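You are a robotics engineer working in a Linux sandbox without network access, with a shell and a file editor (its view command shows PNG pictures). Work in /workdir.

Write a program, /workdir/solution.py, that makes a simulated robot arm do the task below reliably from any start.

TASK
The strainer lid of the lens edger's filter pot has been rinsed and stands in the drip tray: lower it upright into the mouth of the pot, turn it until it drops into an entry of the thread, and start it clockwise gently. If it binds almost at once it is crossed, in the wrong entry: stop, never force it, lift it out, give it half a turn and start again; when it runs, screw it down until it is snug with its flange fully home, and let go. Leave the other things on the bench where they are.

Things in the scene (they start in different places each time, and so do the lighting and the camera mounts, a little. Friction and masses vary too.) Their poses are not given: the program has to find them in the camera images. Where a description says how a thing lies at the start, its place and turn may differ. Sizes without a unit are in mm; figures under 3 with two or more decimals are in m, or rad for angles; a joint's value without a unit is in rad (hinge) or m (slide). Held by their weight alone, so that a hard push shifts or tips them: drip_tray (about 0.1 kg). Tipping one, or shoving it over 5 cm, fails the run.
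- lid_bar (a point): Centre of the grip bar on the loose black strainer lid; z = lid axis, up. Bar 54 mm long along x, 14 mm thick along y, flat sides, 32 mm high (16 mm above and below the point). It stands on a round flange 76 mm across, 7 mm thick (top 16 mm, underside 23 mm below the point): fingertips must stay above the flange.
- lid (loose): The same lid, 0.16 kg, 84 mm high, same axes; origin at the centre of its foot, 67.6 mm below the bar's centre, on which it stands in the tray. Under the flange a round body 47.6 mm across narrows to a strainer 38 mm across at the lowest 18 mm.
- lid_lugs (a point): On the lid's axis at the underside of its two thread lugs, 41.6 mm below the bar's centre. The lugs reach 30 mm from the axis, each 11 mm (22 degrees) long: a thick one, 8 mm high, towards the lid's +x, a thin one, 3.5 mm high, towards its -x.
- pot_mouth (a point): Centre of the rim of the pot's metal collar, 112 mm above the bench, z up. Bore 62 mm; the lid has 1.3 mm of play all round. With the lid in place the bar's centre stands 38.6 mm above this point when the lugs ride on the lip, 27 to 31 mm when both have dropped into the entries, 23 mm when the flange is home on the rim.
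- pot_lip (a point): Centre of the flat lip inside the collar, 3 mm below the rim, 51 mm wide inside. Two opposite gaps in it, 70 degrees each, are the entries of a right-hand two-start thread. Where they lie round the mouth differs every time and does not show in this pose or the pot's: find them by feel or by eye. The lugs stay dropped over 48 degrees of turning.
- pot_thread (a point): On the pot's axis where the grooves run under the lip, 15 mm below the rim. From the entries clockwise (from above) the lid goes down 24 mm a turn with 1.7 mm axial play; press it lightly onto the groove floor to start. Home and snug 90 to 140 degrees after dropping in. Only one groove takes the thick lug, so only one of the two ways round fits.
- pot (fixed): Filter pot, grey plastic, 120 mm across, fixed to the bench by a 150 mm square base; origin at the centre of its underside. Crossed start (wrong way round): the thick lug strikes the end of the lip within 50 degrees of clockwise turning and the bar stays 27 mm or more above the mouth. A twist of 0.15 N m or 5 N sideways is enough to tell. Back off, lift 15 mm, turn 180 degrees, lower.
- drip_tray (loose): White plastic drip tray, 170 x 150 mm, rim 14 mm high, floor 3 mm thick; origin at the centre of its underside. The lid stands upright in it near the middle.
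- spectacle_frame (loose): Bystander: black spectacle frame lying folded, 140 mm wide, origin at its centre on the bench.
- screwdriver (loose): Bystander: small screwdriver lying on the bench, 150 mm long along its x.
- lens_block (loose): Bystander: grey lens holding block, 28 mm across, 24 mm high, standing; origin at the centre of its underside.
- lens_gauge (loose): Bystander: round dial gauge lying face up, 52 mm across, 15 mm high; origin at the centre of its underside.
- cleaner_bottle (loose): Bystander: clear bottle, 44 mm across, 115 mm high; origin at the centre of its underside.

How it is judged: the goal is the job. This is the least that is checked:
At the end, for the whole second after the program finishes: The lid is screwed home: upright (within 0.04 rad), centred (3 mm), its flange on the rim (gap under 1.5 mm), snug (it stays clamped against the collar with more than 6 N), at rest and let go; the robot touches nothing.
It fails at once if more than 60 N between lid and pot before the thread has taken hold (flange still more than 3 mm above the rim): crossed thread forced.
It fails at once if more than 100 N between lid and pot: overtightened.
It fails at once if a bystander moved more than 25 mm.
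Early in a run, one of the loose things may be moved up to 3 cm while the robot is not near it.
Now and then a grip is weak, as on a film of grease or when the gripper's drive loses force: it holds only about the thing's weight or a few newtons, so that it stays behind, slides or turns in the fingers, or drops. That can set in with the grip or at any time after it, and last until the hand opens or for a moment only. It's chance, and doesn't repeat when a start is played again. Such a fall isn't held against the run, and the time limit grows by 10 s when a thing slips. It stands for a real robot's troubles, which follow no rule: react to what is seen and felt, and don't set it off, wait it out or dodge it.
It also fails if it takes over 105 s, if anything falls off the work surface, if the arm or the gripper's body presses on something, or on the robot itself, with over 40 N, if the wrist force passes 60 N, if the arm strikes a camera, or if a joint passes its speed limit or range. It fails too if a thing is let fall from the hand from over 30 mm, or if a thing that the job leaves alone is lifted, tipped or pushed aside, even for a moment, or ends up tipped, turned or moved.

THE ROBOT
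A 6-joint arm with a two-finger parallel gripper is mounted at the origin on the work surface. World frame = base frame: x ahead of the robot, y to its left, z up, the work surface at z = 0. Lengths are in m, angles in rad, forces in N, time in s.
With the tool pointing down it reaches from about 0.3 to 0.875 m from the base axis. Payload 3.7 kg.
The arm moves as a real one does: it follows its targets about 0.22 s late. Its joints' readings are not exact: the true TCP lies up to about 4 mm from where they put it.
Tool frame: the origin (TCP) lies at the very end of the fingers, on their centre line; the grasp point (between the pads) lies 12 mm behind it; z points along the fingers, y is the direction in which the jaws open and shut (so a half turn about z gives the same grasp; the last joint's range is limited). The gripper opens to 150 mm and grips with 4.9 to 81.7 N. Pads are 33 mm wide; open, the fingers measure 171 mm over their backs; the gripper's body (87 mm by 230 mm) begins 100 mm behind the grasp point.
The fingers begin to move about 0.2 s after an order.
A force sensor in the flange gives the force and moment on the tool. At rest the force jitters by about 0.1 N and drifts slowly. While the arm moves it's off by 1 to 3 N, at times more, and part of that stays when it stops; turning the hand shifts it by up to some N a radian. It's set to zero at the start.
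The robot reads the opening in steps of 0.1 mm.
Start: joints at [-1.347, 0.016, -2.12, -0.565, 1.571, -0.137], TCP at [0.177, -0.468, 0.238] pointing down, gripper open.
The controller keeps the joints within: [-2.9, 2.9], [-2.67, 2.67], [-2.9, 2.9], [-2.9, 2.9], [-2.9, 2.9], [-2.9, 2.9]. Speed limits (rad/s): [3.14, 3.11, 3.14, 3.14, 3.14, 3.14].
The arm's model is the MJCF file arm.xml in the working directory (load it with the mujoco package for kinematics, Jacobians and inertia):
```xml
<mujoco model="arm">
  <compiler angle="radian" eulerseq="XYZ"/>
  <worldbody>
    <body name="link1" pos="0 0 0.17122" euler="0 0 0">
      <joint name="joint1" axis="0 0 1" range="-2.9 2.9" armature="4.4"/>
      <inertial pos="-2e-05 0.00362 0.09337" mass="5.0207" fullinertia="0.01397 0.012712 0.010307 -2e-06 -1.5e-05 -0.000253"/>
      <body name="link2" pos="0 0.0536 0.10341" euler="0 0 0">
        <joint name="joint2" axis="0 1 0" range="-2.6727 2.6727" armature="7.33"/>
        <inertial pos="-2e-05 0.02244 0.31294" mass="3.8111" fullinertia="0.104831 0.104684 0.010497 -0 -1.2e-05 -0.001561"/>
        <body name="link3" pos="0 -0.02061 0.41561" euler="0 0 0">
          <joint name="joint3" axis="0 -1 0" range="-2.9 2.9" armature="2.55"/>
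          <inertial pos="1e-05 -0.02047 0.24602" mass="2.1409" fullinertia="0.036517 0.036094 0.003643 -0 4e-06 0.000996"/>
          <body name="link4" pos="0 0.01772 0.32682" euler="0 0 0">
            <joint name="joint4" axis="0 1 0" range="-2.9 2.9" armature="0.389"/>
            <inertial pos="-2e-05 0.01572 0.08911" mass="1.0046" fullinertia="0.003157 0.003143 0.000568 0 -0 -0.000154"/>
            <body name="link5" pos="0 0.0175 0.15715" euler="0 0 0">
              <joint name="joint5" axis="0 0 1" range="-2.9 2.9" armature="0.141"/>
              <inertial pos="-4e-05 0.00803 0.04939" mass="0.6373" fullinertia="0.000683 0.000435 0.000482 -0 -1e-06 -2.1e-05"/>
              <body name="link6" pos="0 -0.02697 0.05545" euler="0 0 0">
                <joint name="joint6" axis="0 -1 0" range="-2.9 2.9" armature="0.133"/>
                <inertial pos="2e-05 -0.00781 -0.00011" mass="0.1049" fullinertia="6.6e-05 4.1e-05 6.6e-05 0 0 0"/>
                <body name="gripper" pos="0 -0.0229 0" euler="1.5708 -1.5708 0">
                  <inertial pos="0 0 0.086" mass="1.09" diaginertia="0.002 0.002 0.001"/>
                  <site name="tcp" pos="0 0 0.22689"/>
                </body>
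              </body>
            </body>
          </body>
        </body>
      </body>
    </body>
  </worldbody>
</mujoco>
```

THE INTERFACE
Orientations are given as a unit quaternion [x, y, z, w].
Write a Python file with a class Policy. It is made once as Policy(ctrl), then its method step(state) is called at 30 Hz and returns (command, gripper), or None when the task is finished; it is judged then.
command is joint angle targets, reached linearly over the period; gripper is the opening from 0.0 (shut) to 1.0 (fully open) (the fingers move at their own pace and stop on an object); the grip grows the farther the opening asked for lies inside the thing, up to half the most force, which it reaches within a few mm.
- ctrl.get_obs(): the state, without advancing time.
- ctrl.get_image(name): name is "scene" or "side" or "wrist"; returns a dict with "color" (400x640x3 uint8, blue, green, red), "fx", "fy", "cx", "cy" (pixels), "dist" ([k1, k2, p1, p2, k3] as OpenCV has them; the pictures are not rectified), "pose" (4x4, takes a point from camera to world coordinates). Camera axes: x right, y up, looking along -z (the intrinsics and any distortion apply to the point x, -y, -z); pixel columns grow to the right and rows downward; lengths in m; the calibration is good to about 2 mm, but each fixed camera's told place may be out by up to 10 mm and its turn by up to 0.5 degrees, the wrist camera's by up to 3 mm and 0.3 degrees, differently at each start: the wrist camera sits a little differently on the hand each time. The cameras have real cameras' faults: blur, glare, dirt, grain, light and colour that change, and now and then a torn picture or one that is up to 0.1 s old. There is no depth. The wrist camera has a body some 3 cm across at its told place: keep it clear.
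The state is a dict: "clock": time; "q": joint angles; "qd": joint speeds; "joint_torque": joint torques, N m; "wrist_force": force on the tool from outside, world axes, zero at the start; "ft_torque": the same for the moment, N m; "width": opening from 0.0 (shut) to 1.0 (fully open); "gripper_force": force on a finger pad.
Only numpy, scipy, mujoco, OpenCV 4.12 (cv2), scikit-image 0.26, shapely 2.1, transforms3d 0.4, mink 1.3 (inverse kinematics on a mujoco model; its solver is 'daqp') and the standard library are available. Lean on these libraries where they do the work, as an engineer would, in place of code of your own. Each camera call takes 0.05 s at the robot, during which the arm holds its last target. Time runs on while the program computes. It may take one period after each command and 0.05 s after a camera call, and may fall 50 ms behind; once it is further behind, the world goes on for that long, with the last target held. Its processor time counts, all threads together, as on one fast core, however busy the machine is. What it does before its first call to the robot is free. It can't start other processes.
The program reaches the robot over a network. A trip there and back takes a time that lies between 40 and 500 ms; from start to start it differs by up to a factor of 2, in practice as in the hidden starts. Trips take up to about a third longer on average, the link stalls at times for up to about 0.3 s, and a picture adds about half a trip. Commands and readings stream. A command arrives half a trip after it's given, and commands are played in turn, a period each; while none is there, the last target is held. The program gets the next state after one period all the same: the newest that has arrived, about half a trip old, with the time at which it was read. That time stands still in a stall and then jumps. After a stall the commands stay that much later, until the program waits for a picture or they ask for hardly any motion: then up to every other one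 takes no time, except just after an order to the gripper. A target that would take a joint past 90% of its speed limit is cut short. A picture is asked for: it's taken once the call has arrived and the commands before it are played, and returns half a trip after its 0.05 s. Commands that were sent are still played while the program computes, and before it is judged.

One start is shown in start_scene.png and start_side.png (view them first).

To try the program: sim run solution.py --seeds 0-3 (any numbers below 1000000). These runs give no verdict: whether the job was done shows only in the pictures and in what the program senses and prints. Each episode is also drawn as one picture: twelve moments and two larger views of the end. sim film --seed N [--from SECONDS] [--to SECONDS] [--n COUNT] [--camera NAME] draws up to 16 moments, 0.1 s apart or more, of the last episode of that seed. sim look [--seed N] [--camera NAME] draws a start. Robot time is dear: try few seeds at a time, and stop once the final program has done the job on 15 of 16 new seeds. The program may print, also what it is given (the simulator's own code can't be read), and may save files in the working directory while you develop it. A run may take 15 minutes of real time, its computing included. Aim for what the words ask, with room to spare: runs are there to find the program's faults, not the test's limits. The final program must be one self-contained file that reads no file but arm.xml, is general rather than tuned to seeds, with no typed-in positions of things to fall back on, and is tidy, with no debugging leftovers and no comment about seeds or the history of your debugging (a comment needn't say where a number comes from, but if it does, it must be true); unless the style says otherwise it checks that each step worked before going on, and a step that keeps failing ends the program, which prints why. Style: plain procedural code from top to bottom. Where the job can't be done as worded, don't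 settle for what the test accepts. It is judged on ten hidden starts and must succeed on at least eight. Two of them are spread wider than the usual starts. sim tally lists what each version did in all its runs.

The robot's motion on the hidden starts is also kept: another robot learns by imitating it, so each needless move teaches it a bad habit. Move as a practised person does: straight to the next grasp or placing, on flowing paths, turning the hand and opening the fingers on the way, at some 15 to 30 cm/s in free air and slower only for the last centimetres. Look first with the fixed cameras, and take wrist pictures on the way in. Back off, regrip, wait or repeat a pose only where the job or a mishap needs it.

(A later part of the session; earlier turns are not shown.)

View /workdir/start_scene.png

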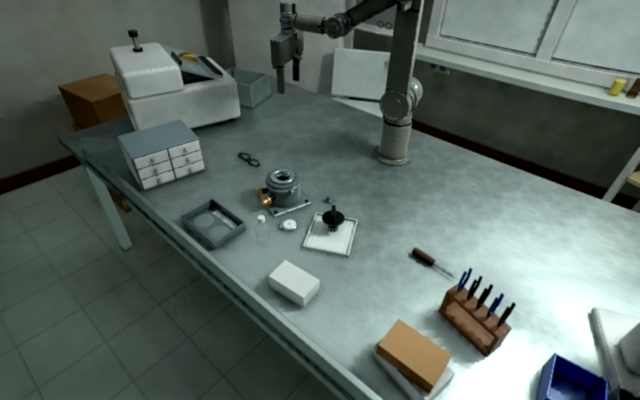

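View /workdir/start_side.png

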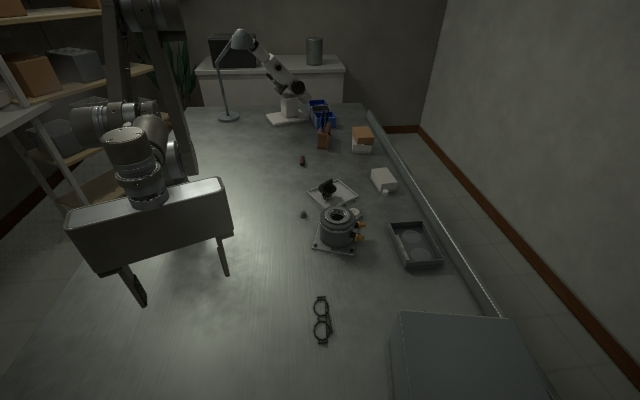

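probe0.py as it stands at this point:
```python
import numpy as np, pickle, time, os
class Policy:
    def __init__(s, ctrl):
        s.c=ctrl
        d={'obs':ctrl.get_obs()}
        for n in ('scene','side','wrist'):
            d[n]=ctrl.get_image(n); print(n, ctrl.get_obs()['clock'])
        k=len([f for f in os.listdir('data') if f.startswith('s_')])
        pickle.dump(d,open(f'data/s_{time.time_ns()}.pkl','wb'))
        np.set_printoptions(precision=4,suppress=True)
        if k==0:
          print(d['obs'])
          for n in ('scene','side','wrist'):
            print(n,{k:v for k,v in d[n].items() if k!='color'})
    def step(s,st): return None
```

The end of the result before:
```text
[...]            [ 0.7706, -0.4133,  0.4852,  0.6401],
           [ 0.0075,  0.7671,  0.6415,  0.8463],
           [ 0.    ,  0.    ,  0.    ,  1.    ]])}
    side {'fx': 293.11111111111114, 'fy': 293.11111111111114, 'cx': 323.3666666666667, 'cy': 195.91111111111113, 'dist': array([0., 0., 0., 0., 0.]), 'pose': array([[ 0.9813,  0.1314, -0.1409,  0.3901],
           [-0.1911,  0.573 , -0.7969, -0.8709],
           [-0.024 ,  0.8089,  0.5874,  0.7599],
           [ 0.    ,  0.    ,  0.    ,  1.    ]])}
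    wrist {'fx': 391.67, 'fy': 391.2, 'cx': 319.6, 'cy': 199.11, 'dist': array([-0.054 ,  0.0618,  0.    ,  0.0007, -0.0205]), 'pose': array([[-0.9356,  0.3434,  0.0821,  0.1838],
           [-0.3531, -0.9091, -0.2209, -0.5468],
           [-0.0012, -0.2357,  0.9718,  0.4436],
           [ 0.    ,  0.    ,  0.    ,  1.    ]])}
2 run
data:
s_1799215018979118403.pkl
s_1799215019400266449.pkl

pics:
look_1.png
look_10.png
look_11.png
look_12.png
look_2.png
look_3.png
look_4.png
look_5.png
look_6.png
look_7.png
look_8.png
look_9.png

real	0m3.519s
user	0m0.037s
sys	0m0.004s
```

```bash
cd /workdir; rm data/*; cat > probe0.py <<'E'
import numpy as np, pickle, time, os
class Policy:
    def __init__(s, ctrl):
        d={'obs':ctrl.get_obs()}
        for n in ('scene','side','wrist'):
            d[n]=ctrl.get_image(n)
        f=f'data/tmp_{time.time_ns()}.pkl'
        pickle.dump(d,open(f,'wb')); print('FILE',f)
    def step(s,st): return None
E
cat > ren.py <<'E'
import sys,re,os
seed=None
for l in sys.stdin:
    sys.stdout.write(l)
    m=re.match(r'seed (\d+)',l)
    if m: seed=int(m[1])
    m=re.search(r'FILE (\S+)',l)
    if m and os.path.exists(m[1]): os.rename(m[1],f'data/{sys.argv[1]}_{seed}.pkl')
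E
sim run probe0.py --seeds 0-19 | python ren.py s | grep ^seed | tr '\n' ' '
cat > top.py <<'E'
import pickle,cv2,numpy as np
def proj(im,P):
    T=im['pose']; c=(P-T[:3,3])@T[:3,:3]; x=c[...,0]/-c[...,2]; y=c[...,1]/c[...,2]
    k1,k2,p1,p2,k3=im['dist']; r=x*x+y*y; f=1+r*(k1+r*(k2+r*k3))
    return np.stack([im['fx']*(x*f+2*p1*x*y+p2*(r+2*x*x))+im['cx'],im['fy']*(y*f+p1*(r+2*y*y)+2*p2*x*y)+im['cy']],-1)
if __name__=='__main__':
  X,Y=np.meshgrid(np.arange(.2,.9,.003),np.arange(.6,-.6,-.003))
  for cam in ('scene','side'):
    o=[]
    for s in range(20):
        im=pickle.load(open(f'data/s_{s}.pkl','rb'))[cam]
        uv=proj(im,np.stack([X,Y,X*0],-1)).astype('f4')
        t=cv2.remap(im['color'],uv[...,0],uv[...,1],1)
        cv2.putText(t,str(s),(5,20),0,.7,(0,0,255),2);o.append(t)
    cv2.imwrite(f'm_{cam}.png',np.vstack([np.hstack(o[i:i+7] + [o[0]*0]*(7-len(o[i:i+7]))) for i in (0,7,14)]))
E
python top.py
```

View /workdir/m_scene.png

View /workdir/m_side.png

```text
seed 0: ran (2.02 s) seed 1: ran (1.9 s) seed 2: ran (2.02 s) seed 3: ran (1.97 s) seed 4: ran (2.25 s) seed 5: ran (2.39 s) seed 6: ran (2.03 s) seed 7: ran (1.92 s) seed 8: ran (2.36 s) seed 9: ran (2.08 s) seed 10: ran (2.23 s) seed 11: ran (1.98 s) seed 12: ran (1.97 s) seed 13: ran (2.11 s) seed 14: ran (1.98 s) seed 15: ran (1.89 s) seed 16: ran (2.05 s) seed 17: ran (2.28 s) seed 18: ran (1.91 s) seed 19: ran (2.13 s)
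```

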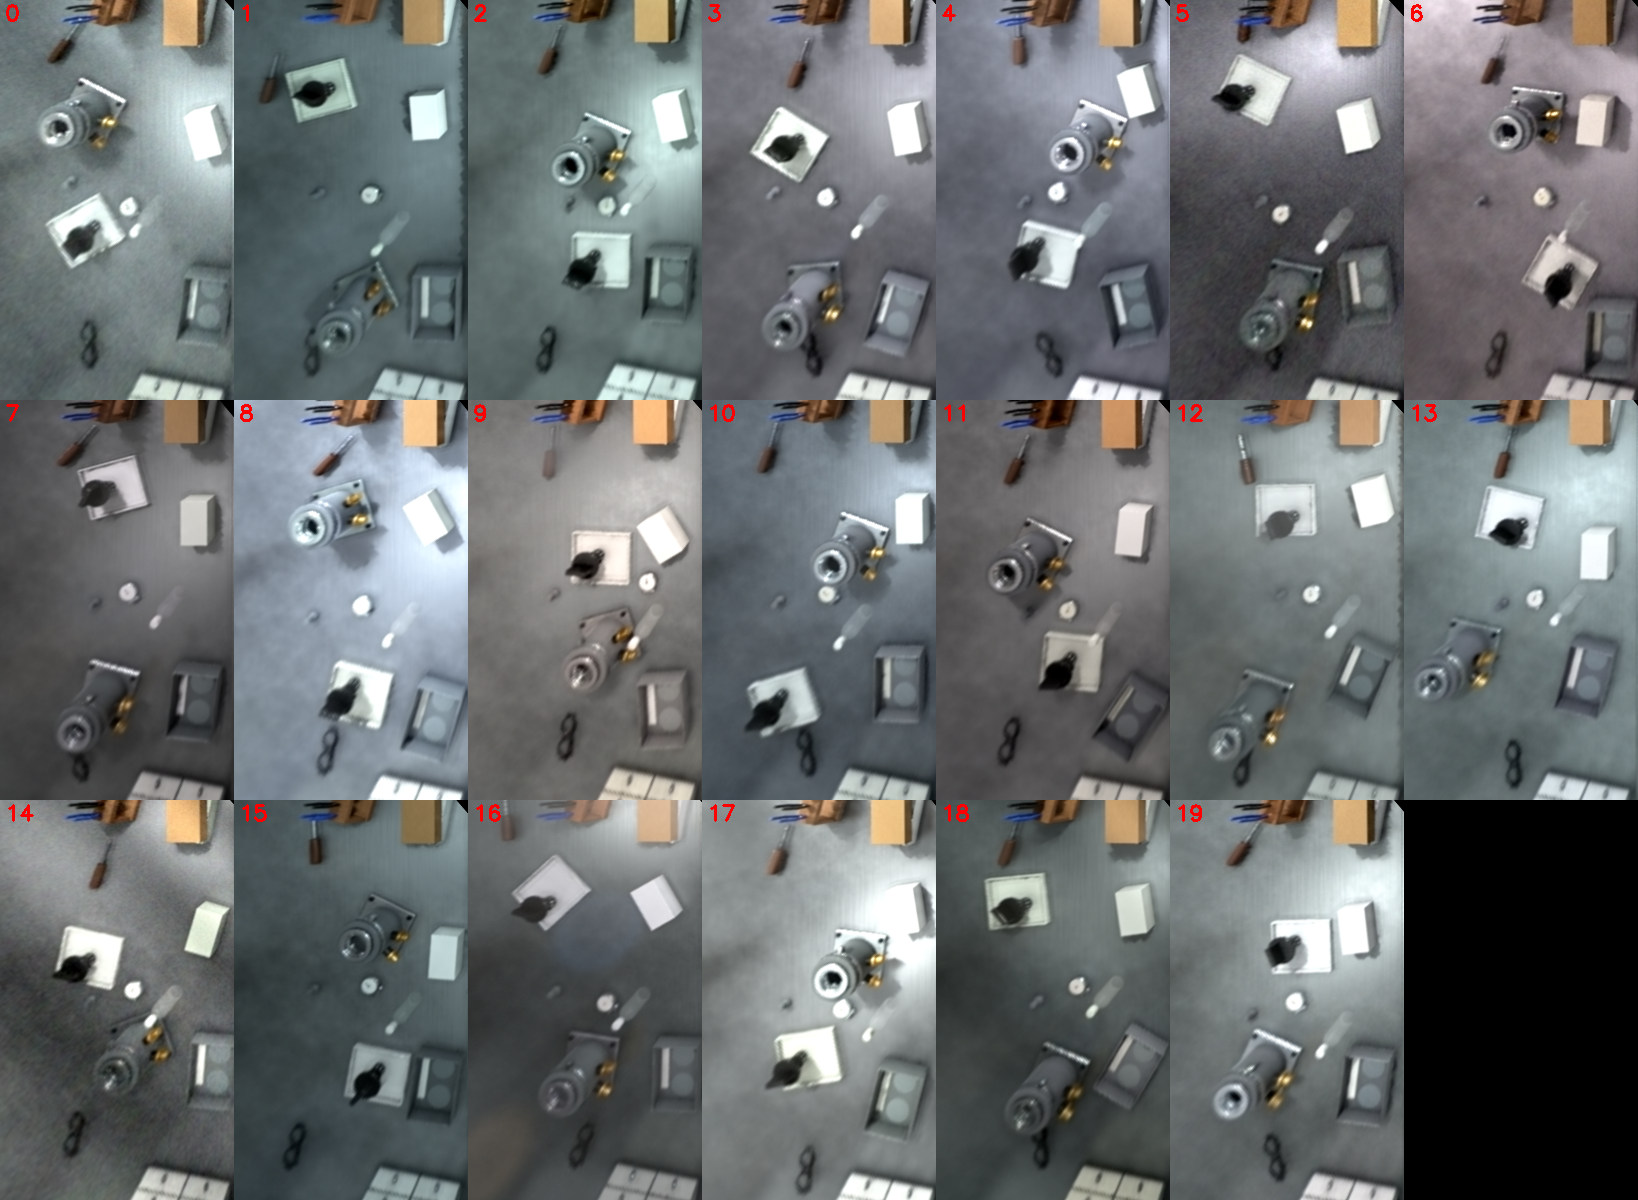

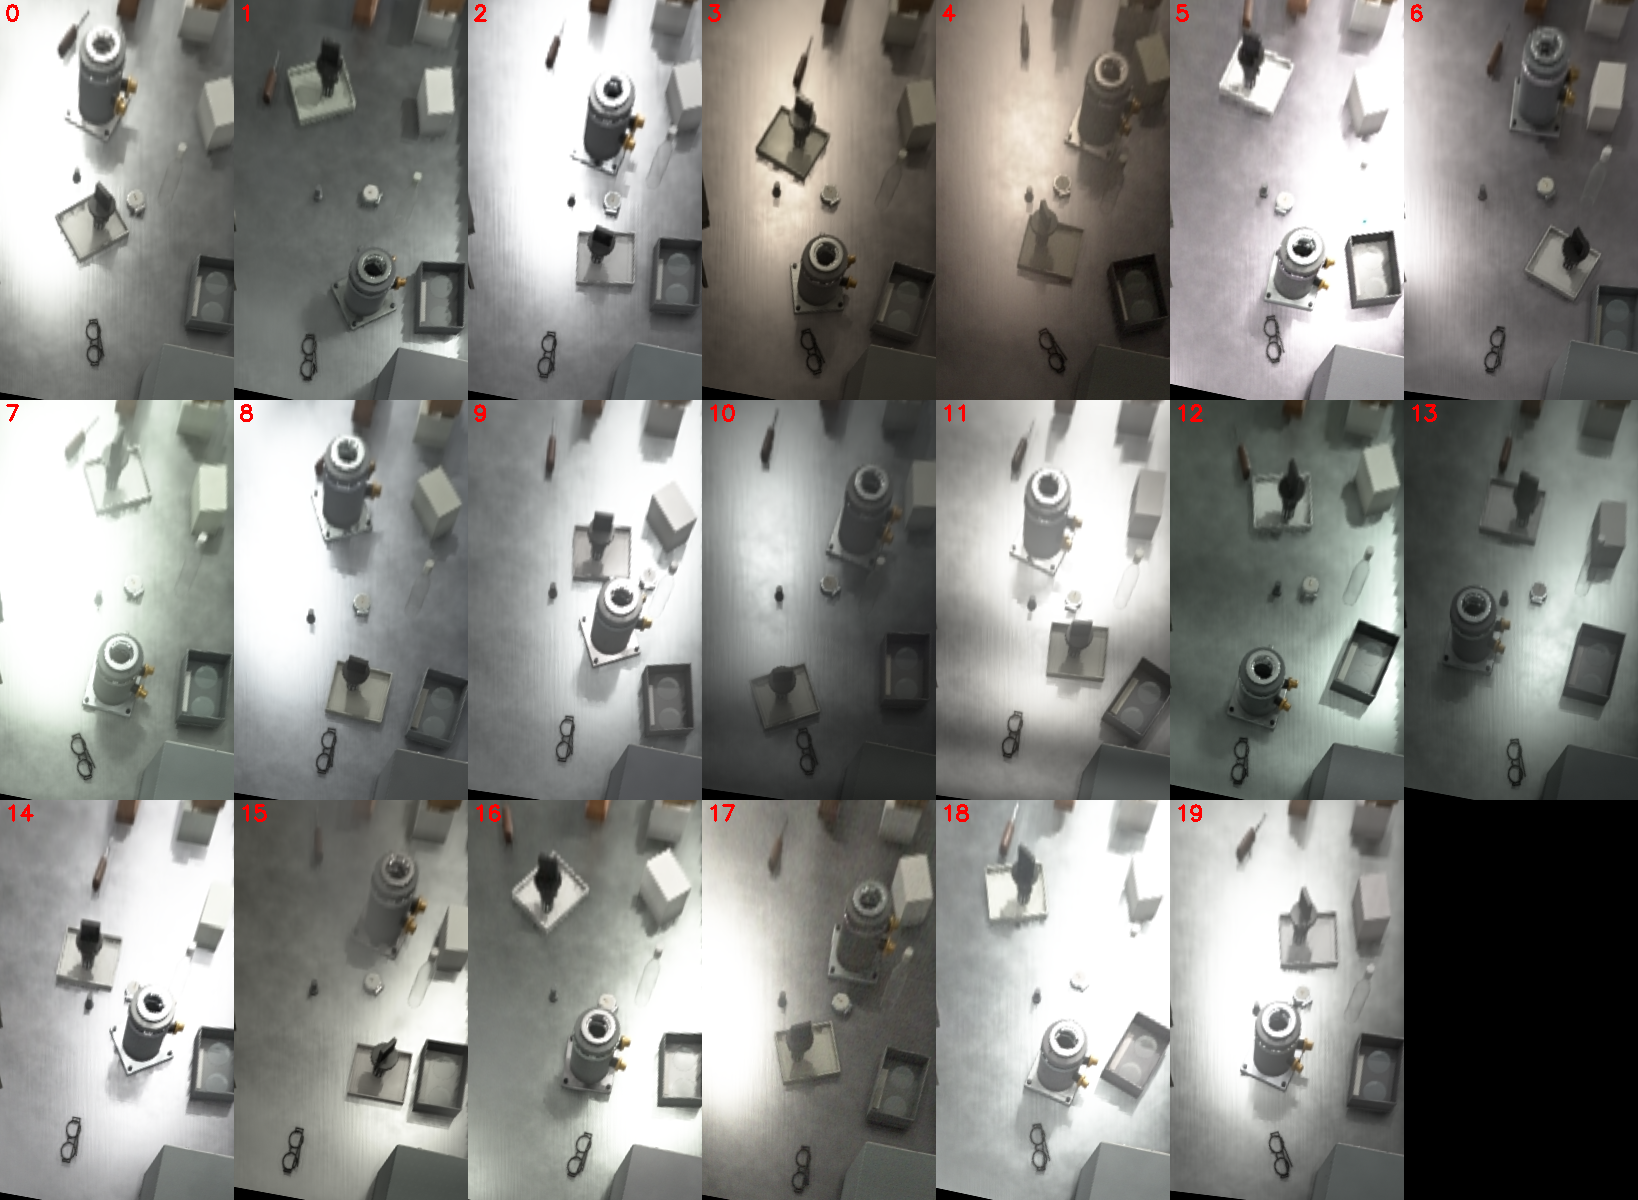

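```bash
cd /workdir; cat > coarse.py <<'E'
import pickle,cv2,numpy as np,time,glob
from top import proj
G=.004
X,Y=np.meshgrid(np.arange(.2,.95,G),np.arange(-.6,.6,G))
def plan(im,z):
    uv=proj(im,np.stack([X,Y,X*0+z],-1)).astype('f4')
    return cv2.remap(np.log(cv2.cvtColor(im['color'],cv2.COLOR_BGR2GRAY).astype('f4')+8),uv[...,0],uv[...,1],1,borderMode=cv2.BORDER_REPLICATE)
def ring(a,b):
    n=int(b/G)+1; r=np.hypot(*np.mgrid[-n:n+1,-n:n+1])*G; k=((r>=a)&(r<b)).astype('f4'); return k/k.sum()
def sectors(v,a,b,N=8):
    n=int(b/G)+1; yy,xx=np.mgrid[-n:n+1,-n:n+1]; r=np.hypot(xx,yy)*G; s=((np.arctan2(yy,xx)+.01)%(2*np.pi)*N/2/np.pi).astype(int)
    o=[]
    for i in range(N):
        k=((r>=a)&(r<b)&(s==i)).astype('f4'); o.append(cv2.filter2D(v,-1,k/k.sum()))
    return np.array(o)
def potscore(im):
    v=plan(im,.112)
    a=sectors(v,.0,.022);b=sectors(v,.029,.042);c=sectors(v,.048,.060)
    d=np.minimum(b-a.mean(0),b-c)
    return d.mean(0)-.5*d.std(0)
def lidscore(im):
    v=plan(im,.052)
    a=sectors(v,0,.032);b=sectors(v,.045,.065)
    d=b-a
    return d.mean(0)-.5*d.std(0)
if __name__=='__main__':
  rows=[]
  for s in range(20):
    d=pickle.load(open(f'data/s_{s}.pkl','rb'));t=time.process_time()
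    out=f'{s:2d}';tile=[]
    for f,z in((potscore,.112),(lidscore,.052)):
        A=[cv2.dilate(f(d[c]),np.ones((5,5))) for c in('scene','side')]
        S=cv2.GaussianBlur(np.sqrt(np.maximum(A[0],0)*np.maximum(A[1],0)),(0,0),1)
        i=np.unravel_index(S.argmax(),S.shape);p=X[i],Y[i]
        S2=np.where(np.hypot(X-p[0],Y-p[1])>.06,S,0);j=np.unravel_index(S2.argmax(),S.shape)
        out+=f' | {p[0]:.3f} {p[1]:.3f} {S[i]:.2f} ({A[0][i]:.2f} {A[1][i]:.2f}) 2nd {S2[j]:.2f} @{X[j]:.2f},{Y[j]:.2f}'
        for c in('scene','side'):
            xx,yy=np.meshgrid(np.arange(-.08,.08,.0015),np.arange(.08,-.08,-.0015))
            uv=proj(d[c],np.stack([xx+p[0],yy+p[1],xx*0+z],-1)).astype('f4')
            tile.append(cv2.remap(d[c]['color'],uv[...,0],uv[...,1],2))
    print(out,round(time.process_time()-t,2));rows.append(np.hstack(tile))
  cv2.imwrite('m.png',np.hstack([np.vstack(rows[i:i+5]) for i in (0,5,10,15)]))
E
python coarse.py
```

View /workdir/m.png

```text
 0 | 0.488 0.268 0.29 (0.33 0.29) 2nd 0.00 @0.95,-0.31 | 0.492 -0.076 0.91 (1.11 0.76) 2nd 0.25 @0.76,-0.44 0.25
 1 | 0.596 -0.284 0.04 (0.09 0.08) 2nd 0.00 @0.20,-0.60 | 0.480 0.336 1.32 (1.99 0.88) 2nd 0.25 @0.73,-0.43 0.26
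 2 | 0.600 0.168 0.21 (0.32 0.14) 2nd 0.00 @0.20,-0.60 | 0.584 -0.168 1.46 (1.73 1.24) 2nd 0.44 @0.62,0.60 0.24
 3 | 0.540 -0.260 0.15 (0.09 0.31) 2nd 0.00 @0.20,-0.60 | 0.496 0.188 1.10 (1.52 0.79) 2nd 0.44 @0.56,0.42 0.24
 4 | 0.680 0.208 0.36 (0.38 0.34) 2nd 0.00 @0.45,-0.14 | 0.512 -0.132 0.59 (1.33 0.26) 2nd 0.28 @0.74,-0.24 0.26
 5 | 0.568 -0.252 0.12 (0.10 0.16) 2nd 0.00 @0.69,-0.17 | 0.436 0.332 1.29 (1.69 0.98) 2nd 0.30 @0.72,-0.18 0.25
 6 | 0.596 0.264 0.30 (0.26 0.35) 2nd 0.03 @0.75,-0.45 | 0.692 -0.204 1.55 (2.18 1.11) 2nd 0.27 @0.65,0.25 0.28
 7 | 0.532 -0.264 0.27 (0.34 0.22) 2nd 0.00 @0.95,-0.26 | 0.536 0.336 0.50 (0.93 0.27) 2nd 0.27 @0.58,-0.28 0.31
 8 | 0.528 0.268 0.21 (0.21 0.35) 2nd 0.00 @0.20,-0.60 | 0.560 -0.252 1.07 (1.34 0.86) 2nd 0.43 @0.56,0.44 0.29
 9 | 0.628 -0.108 0.19 (0.13 0.30) 2nd 0.00 @0.20,-0.60 | 0.588 0.140 0.95 (1.53 0.60) 2nd 0.25 @0.74,0.16 0.29
10 | 0.668 0.180 0.29 (0.34 0.26) 2nd 0.00 @0.20,-0.60 | 0.444 -0.280 0.83 (1.38 0.50) 2nd 0.23 @0.90,0.28 0.26
11 | 0.516 0.164 0.20 (0.31 0.16) 2nd 0.00 @0.20,-0.60 | 0.612 -0.164 0.87 (2.05 0.37) 2nd 0.42 @0.60,0.56 0.25
12 | 0.472 -0.292 0.12 (0.09 0.34) 2nd 0.00 @0.20,-0.60 | 0.560 0.256 0.73 (0.54 1.00) 2nd 0.25 @0.90,-0.47 0.24
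13 | 0.404 -0.136 0.22 (0.18 0.28) 2nd 0.00 @0.20,-0.60 | 0.556 0.240 0.95 (1.68 0.54) 2nd 0.37 @0.56,0.44 0.27
14 | 0.200 -0.600 0.00 (-0.08 -0.00) 2nd 0.00 @0.20,-0.60 | 0.468 0.120 1.40 (1.64 1.22) 2nd 0.38 @0.55,0.42 0.25
15 | 0.648 0.220 0.11 (0.14 0.10) 2nd 0.00 @0.20,-0.60 | 0.636 -0.204 1.11 (1.60 0.80) 2nd 0.41 @0.76,-0.18 0.24
16 | 0.572 -0.184 0.01 (0.02 0.12) 2nd 0.00 @0.20,-0.60 | 0.444 0.292 0.89 (0.76 1.07) 2nd 0.18 @0.78,-0.16 0.25
17 | 0.664 0.132 0.29 (0.35 0.31) 2nd 0.00 @0.20,-0.60 | 0.496 -0.168 0.70 (1.10 0.45) 2nd 0.26 @0.88,0.30 0.25
18 | 0.200 -0.600 0.00 (-0.06 -0.01) 2nd 0.00 @0.20,-0.60 | 0.468 0.300 0.80 (1.15 0.56) 2nd 0.24 @0.58,0.51 0.27
19 | 0.504 -0.176 0.31 (0.43 0.23) 2nd 0.00 @0.20,-0.60 | 0.580 0.172 0.69 (1.38 0.35) 2nd 0.33 @0.84,0.52 0.27
```

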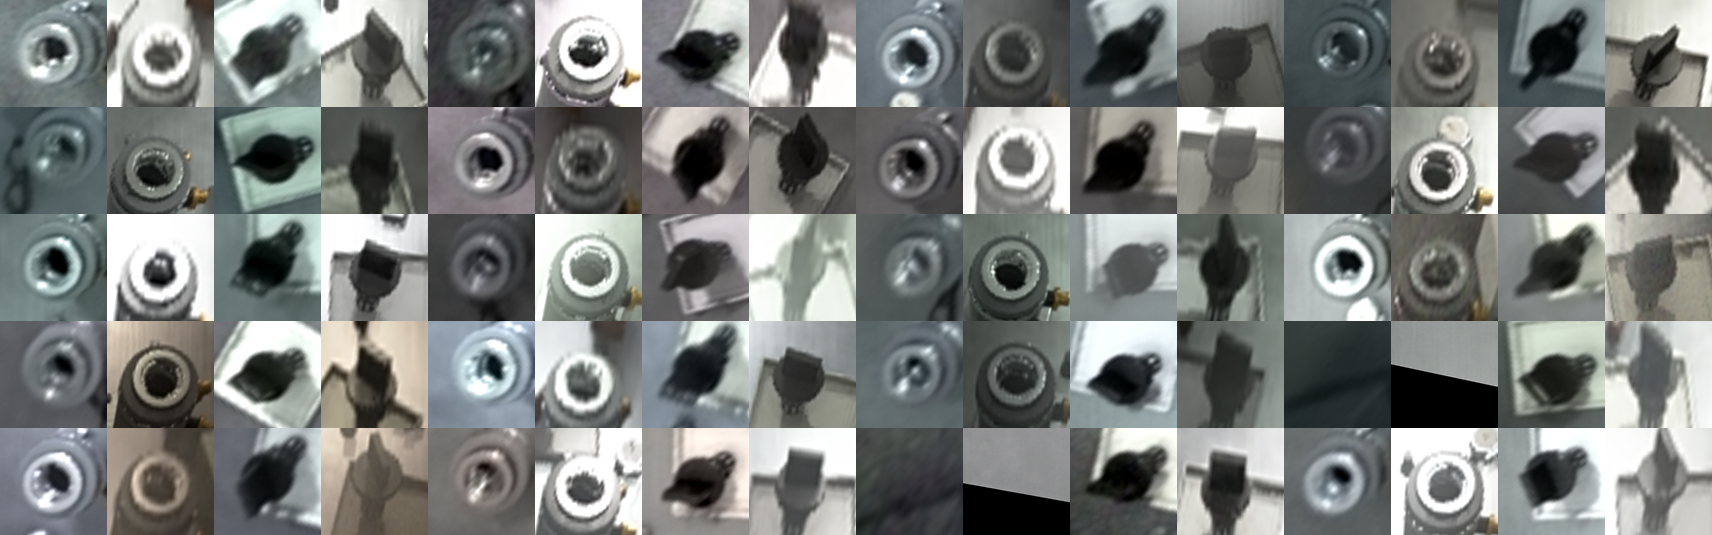

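```bash
cd /workdir; cat > k.py <<'E'
import mujoco,numpy as np,pickle,mink,time
np.set_printoptions(precision=4,suppress=True,linewidth=150)
m=mujoco.MjModel.from_xml_path('arm.xml');d=mujoco.MjData(m)
def fk(q):
    d.qpos[:]=q;mujoco.mj_kinematics(m,d);T=np.eye(4);T[:3,:3]=d.site_xmat[0].reshape(3,3);T[:3,3]=d.site_xpos[0];return T
if __name__=='__main__':
  for s in range(8):
    D=pickle.load(open(f'data/s_{s}.pkl','rb'));T=fk(D['obs']['q'])
    C=np.linalg.inv(T)@D['wrist']['pose'];print(C[:3].ravel(), D['wrist']['fx'])
  print(T);q=D['obs']['q'].copy();q[5]+=.5;print(fk(q))
E
python k.py
```

```text
[ 0.0001  0.9723  0.2339  0.0767  1.     -0.0003  0.0009  0.0211  0.001   0.2339 -0.9723 -0.206 ] 391.67
[ 0.0001  0.9723  0.2339  0.0767  1.     -0.0003  0.0009  0.0211  0.001   0.2339 -0.9723 -0.206 ] 391.67
[ 0.0001  0.9723  0.2339  0.0767  1.     -0.0003  0.0009  0.0211  0.001   0.2339 -0.9723 -0.206 ] 391.67
[ 0.0001  0.9723  0.2339  0.0767  1.     -0.0003  0.0009  0.0211  0.001   0.2339 -0.9723 -0.206 ] 391.67
[ 0.0001  0.9723  0.2339  0.0767  1.     -0.0003  0.0009  0.0211  0.001   0.2339 -0.9723 -0.206 ] 391.67
[ 0.0001  0.9723  0.2339  0.0767  1.     -0.0003  0.0009  0.0211  0.001   0.2339 -0.9723 -0.206 ] 391.67
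[ 0.0001  0.9723  0.2339  0.0767  1.     -0.0003  0.0009  0.0211  0.001   0.2339 -0.9723 -0.206 ] 391.67
[ 0.0001  0.9723  0.2339  0.0767  1.     -0.0003  0.0009  0.0211  0.001   0.2339 -0.9723 -0.206 ] 391.67
[[ 0.353  -0.9356 -0.0004  0.1764]
 [-0.9356 -0.353   0.0018 -0.4672]
 [-0.0018 -0.0003 -1.      0.2378]
 [ 0.      0.      0.      1.    ]]
[[-0.1388 -0.9903 -0.0004  0.1764]
 [-0.9903  0.1388  0.0018 -0.4672]
 [-0.0017  0.0006 -1.      0.2378]
 [ 0.      0.      0.      1.    ]]
```

```bash
cd /workdir; cat > probe1.py <<'E'
import numpy as np, pickle, time, mujoco, mink, cv2
exec(open('top.py').read().split("if __name__")[0])
exec(open('coarse.py').read().split("if __name__")[0].replace('from top import proj',''))
M=mujoco.MjModel.from_xml_path('arm.xml'); CFG=mink.Configuration(M); TASK=mink.FrameTask('tcp','site',1.,1.)
def ik(q,p):
    c,s=np.cos(p[3]),np.sin(p[3]);R=np.array([[c,s,0],[s,-c,0],[0,0,-1.]])
    TASK.set_target(mink.SE3.from_rotation_and_translation(mink.SO3.from_matrix(R),p[:3]));CFG.update(q)
    for _ in range(3): CFG.integrate_inplace(mink.solve_ik(CFG,[TASK],1.,'daqp',1e-9),1.)
    return CFG.q.copy()
def fk(q):
    CFG.update(q);T=CFG.get_transform_frame_to_world('tcp','site').as_matrix();return np.r_[T[:3,3],np.arctan2(T[1,0],T[0,0])]
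class Policy:
    def __init__(s,c):
        s.c=c;s.log=[];s.pics=[];s.g=s.job()
    def step(s,st):
        s.st=st
        try: r=next(s.g); s.log.append((st,s.p.copy(),r)); return r
        except StopIteration:
            f=f'data/tmp_{time.time_ns()}.pkl';pickle.dump(dict(log=s.log,pics=s.pics,found=s.found),open(f,'wb'));print('FILE',f)
    def move(s,p,T,w=1.):
        a=s.p.copy();n=int(T*30)
        for i in range(1,n+1):
            u=i/n;u=u**3*(10-15*u+6*u*u);s.p=a+(np.array(p)-a)*u;s.q=ik(s.q,s.p);yield s.q,w
    def pic(s,w=1.):
        for i in range(8): yield s.q,w
        im=s.c.get_image('wrist');im['obs']=s.c.get_obs();s.pics.append(im)
    def job(s):
        d={c:s.c.get_image(c) for c in('scene','side')};P=[]
        for f in(potscore,lidscore):
            A=[cv2.dilate(f(d[c]),np.ones((5,5))) for c in d]
            S=cv2.GaussianBlur(np.sqrt(np.maximum(A[0],0)*np.maximum(A[1],0)),(0,0),1)
            i=np.unravel_index(S.argmax(),S.shape);P.append((X[i],Y[i]))
        s.found=P;pot,lid=P;s.q=s.st['q'].copy();s.p=fk(s.q)
        yield from s.move([*lid,.2,0],2.5);yield from s.pic()
        yield from s.move([*lid,.12,0],.7,.4);yield from s.pic(.4)
        yield from s.move([*lid,.22,0],.7,.4)
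        yield from s.move([pot[0],pot[1]-.10*np.sign(pot[1]),.22,0],1.5,.1);yield from s.pic(.1)
        yield from s.move([pot[0]-.07,pot[1],.2,0],.8,.1);yield from s.pic(.1)
        yield from s.move([pot[0]-.05,pot[1],.135,0],.8,.1);yield from s.pic(.1)
E
sim run probe1.py --seeds 2-5 | python ren.py p1
python -c "
import pickle,cv2,numpy as np
cv2.imwrite('m.png',np.vstack([np.hstack([pickle.load(open(f'data/p1_{s}.pkl','rb'))['pics'][i]['color'] for s in (2,3,4)]) for i in range(5)]))"
```

View /workdir/m.png

```text
seed 2: ran (11.42 s, 0.08 s of it while the program computed)
  peaks (forces smoothed over 0.04 s; joint_speed as a share of its limit): {'wrist_N': 1.25, 'joint_speed': 0.24}
  printed:
    FILE data/tmp_1799215172190430926.pkl
seed 3: ran (11.45 s, 0.11 s of it while the program computed)
  peaks (forces smoothed over 0.04 s; joint_speed as a share of its limit): {'wrist_N': 1.08, 'joint_speed': 0.47}
  printed:
    FILE data/tmp_1799215172435250598.pkl
seed 4: ran (11.98 s, 0.11 s of it while the program computed)
  peaks (forces smoothed over 0.04 s; joint_speed as a share of its limit): {'wrist_N': 1.2, 'joint_speed': 0.26}
  printed:
    FILE data/tmp_1799215172252206602.pkl
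seed 5: ran (12.07 s, 0.1 s of it while the program computed)
  peaks (forces smoothed over 0.04 s; joint_speed as a share of its limit): {'wrist_N': 1.56, 'joint_speed': 0.61}
  printed:
    FILE data/tmp_1799215172510974595.pkl
seed 2 drawn, picture: /workdir/pics/film_26_2.png
seed 3 drawn, picture: /workdir/pics/film_26_3.png
seed 4 drawn, picture: /workdir/pics/film_26_4.png
seed 5 drawn, picture: /workdir/pics/film_26_5.png
4 run
```

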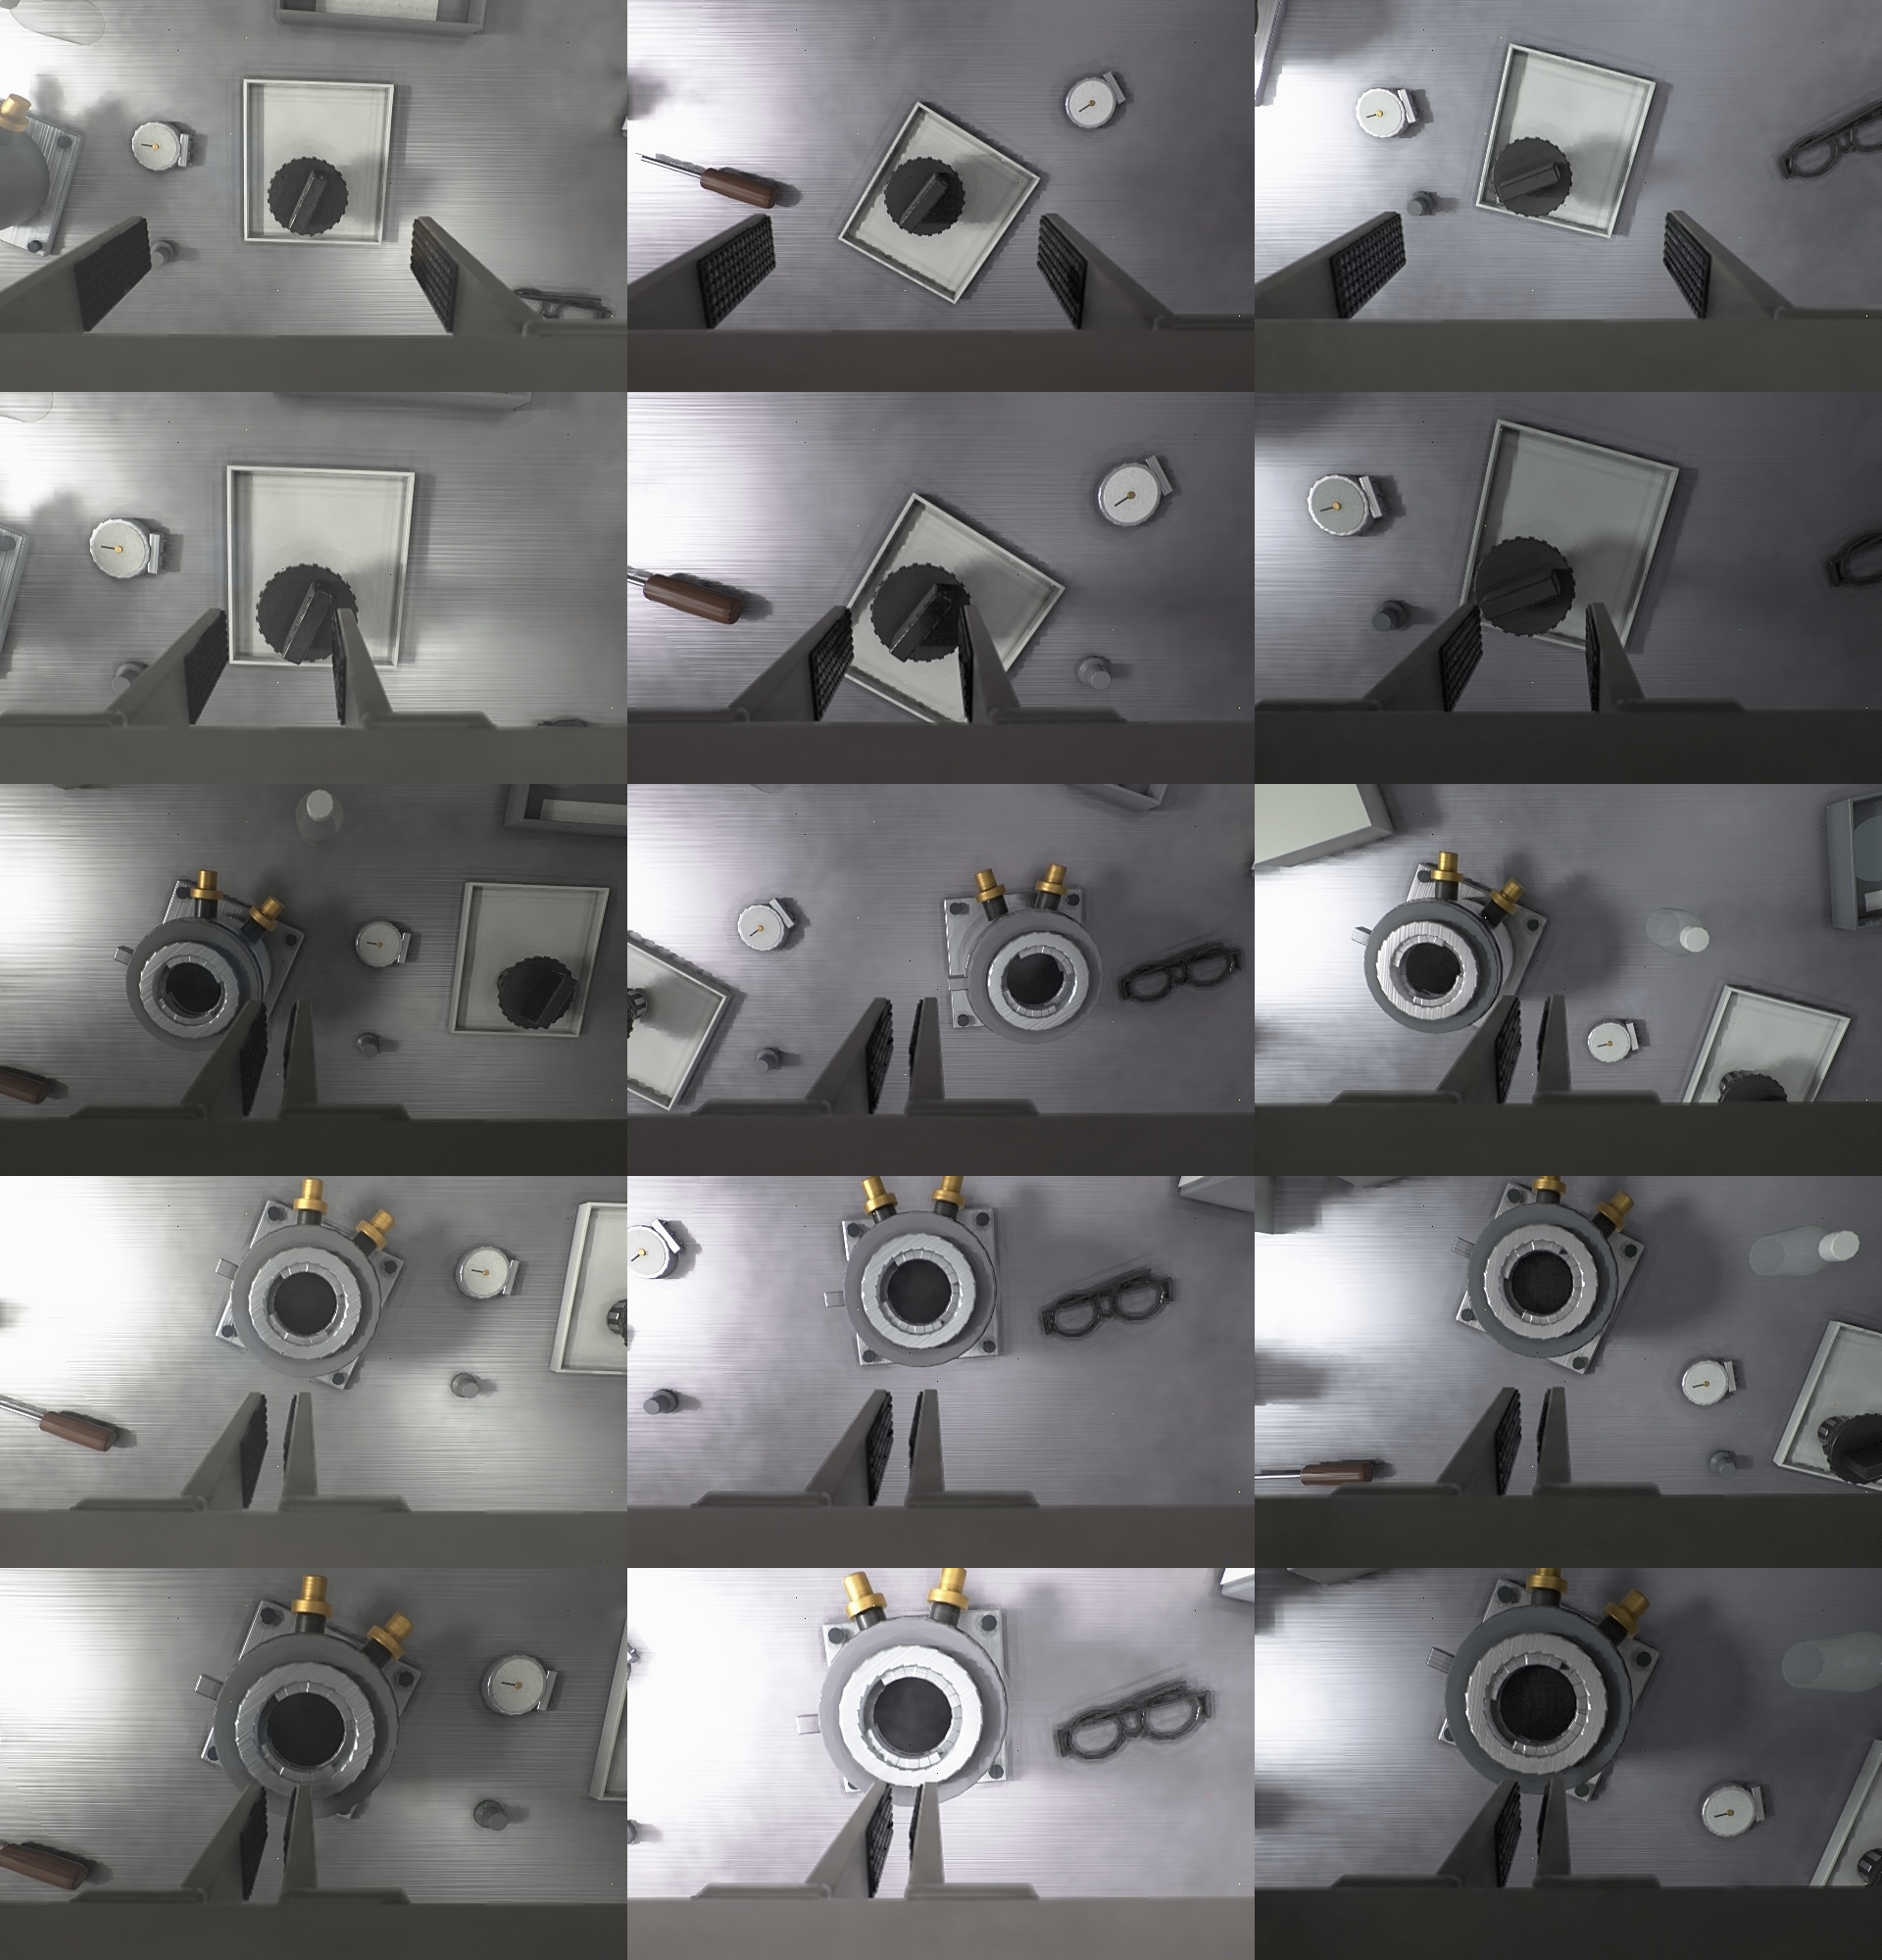

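```bash
cd /workdir; cat > z.py <<'E'
import pickle,cv2,numpy as np
from top import proj
def crop(im,p,z,h=.055,n=380):
    xx,yy=np.meshgrid(np.linspace(-h,h,n),np.linspace(h,-h,n))
    uv=proj(im,np.stack([xx+p[0],yy+p[1],xx*0+z],-1)).astype('f4')
    t=cv2.remap(im['color'],uv[...,0],uv[...,1],cv2.INTER_CUBIC).astype('f4')
    return np.clip((t/np.percentile(t,99))**.8*255,0,255).astype('u1')
if __name__=='__main__':
  R=[]
  for s in (2,3,4,5):
    D=pickle.load(open(f'data/p1_{s}.pkl','rb'));pot,lid=D['found']
    R.append(np.hstack([crop(D['pics'][i],lid,.0546) for i in(0,1)]+[crop(D['pics'][i],pot,.112) for i in(2,3,4)]))
  cv2.imwrite('m.png',np.vstack(R))
E
python z.py
```

View /workdir/m.png

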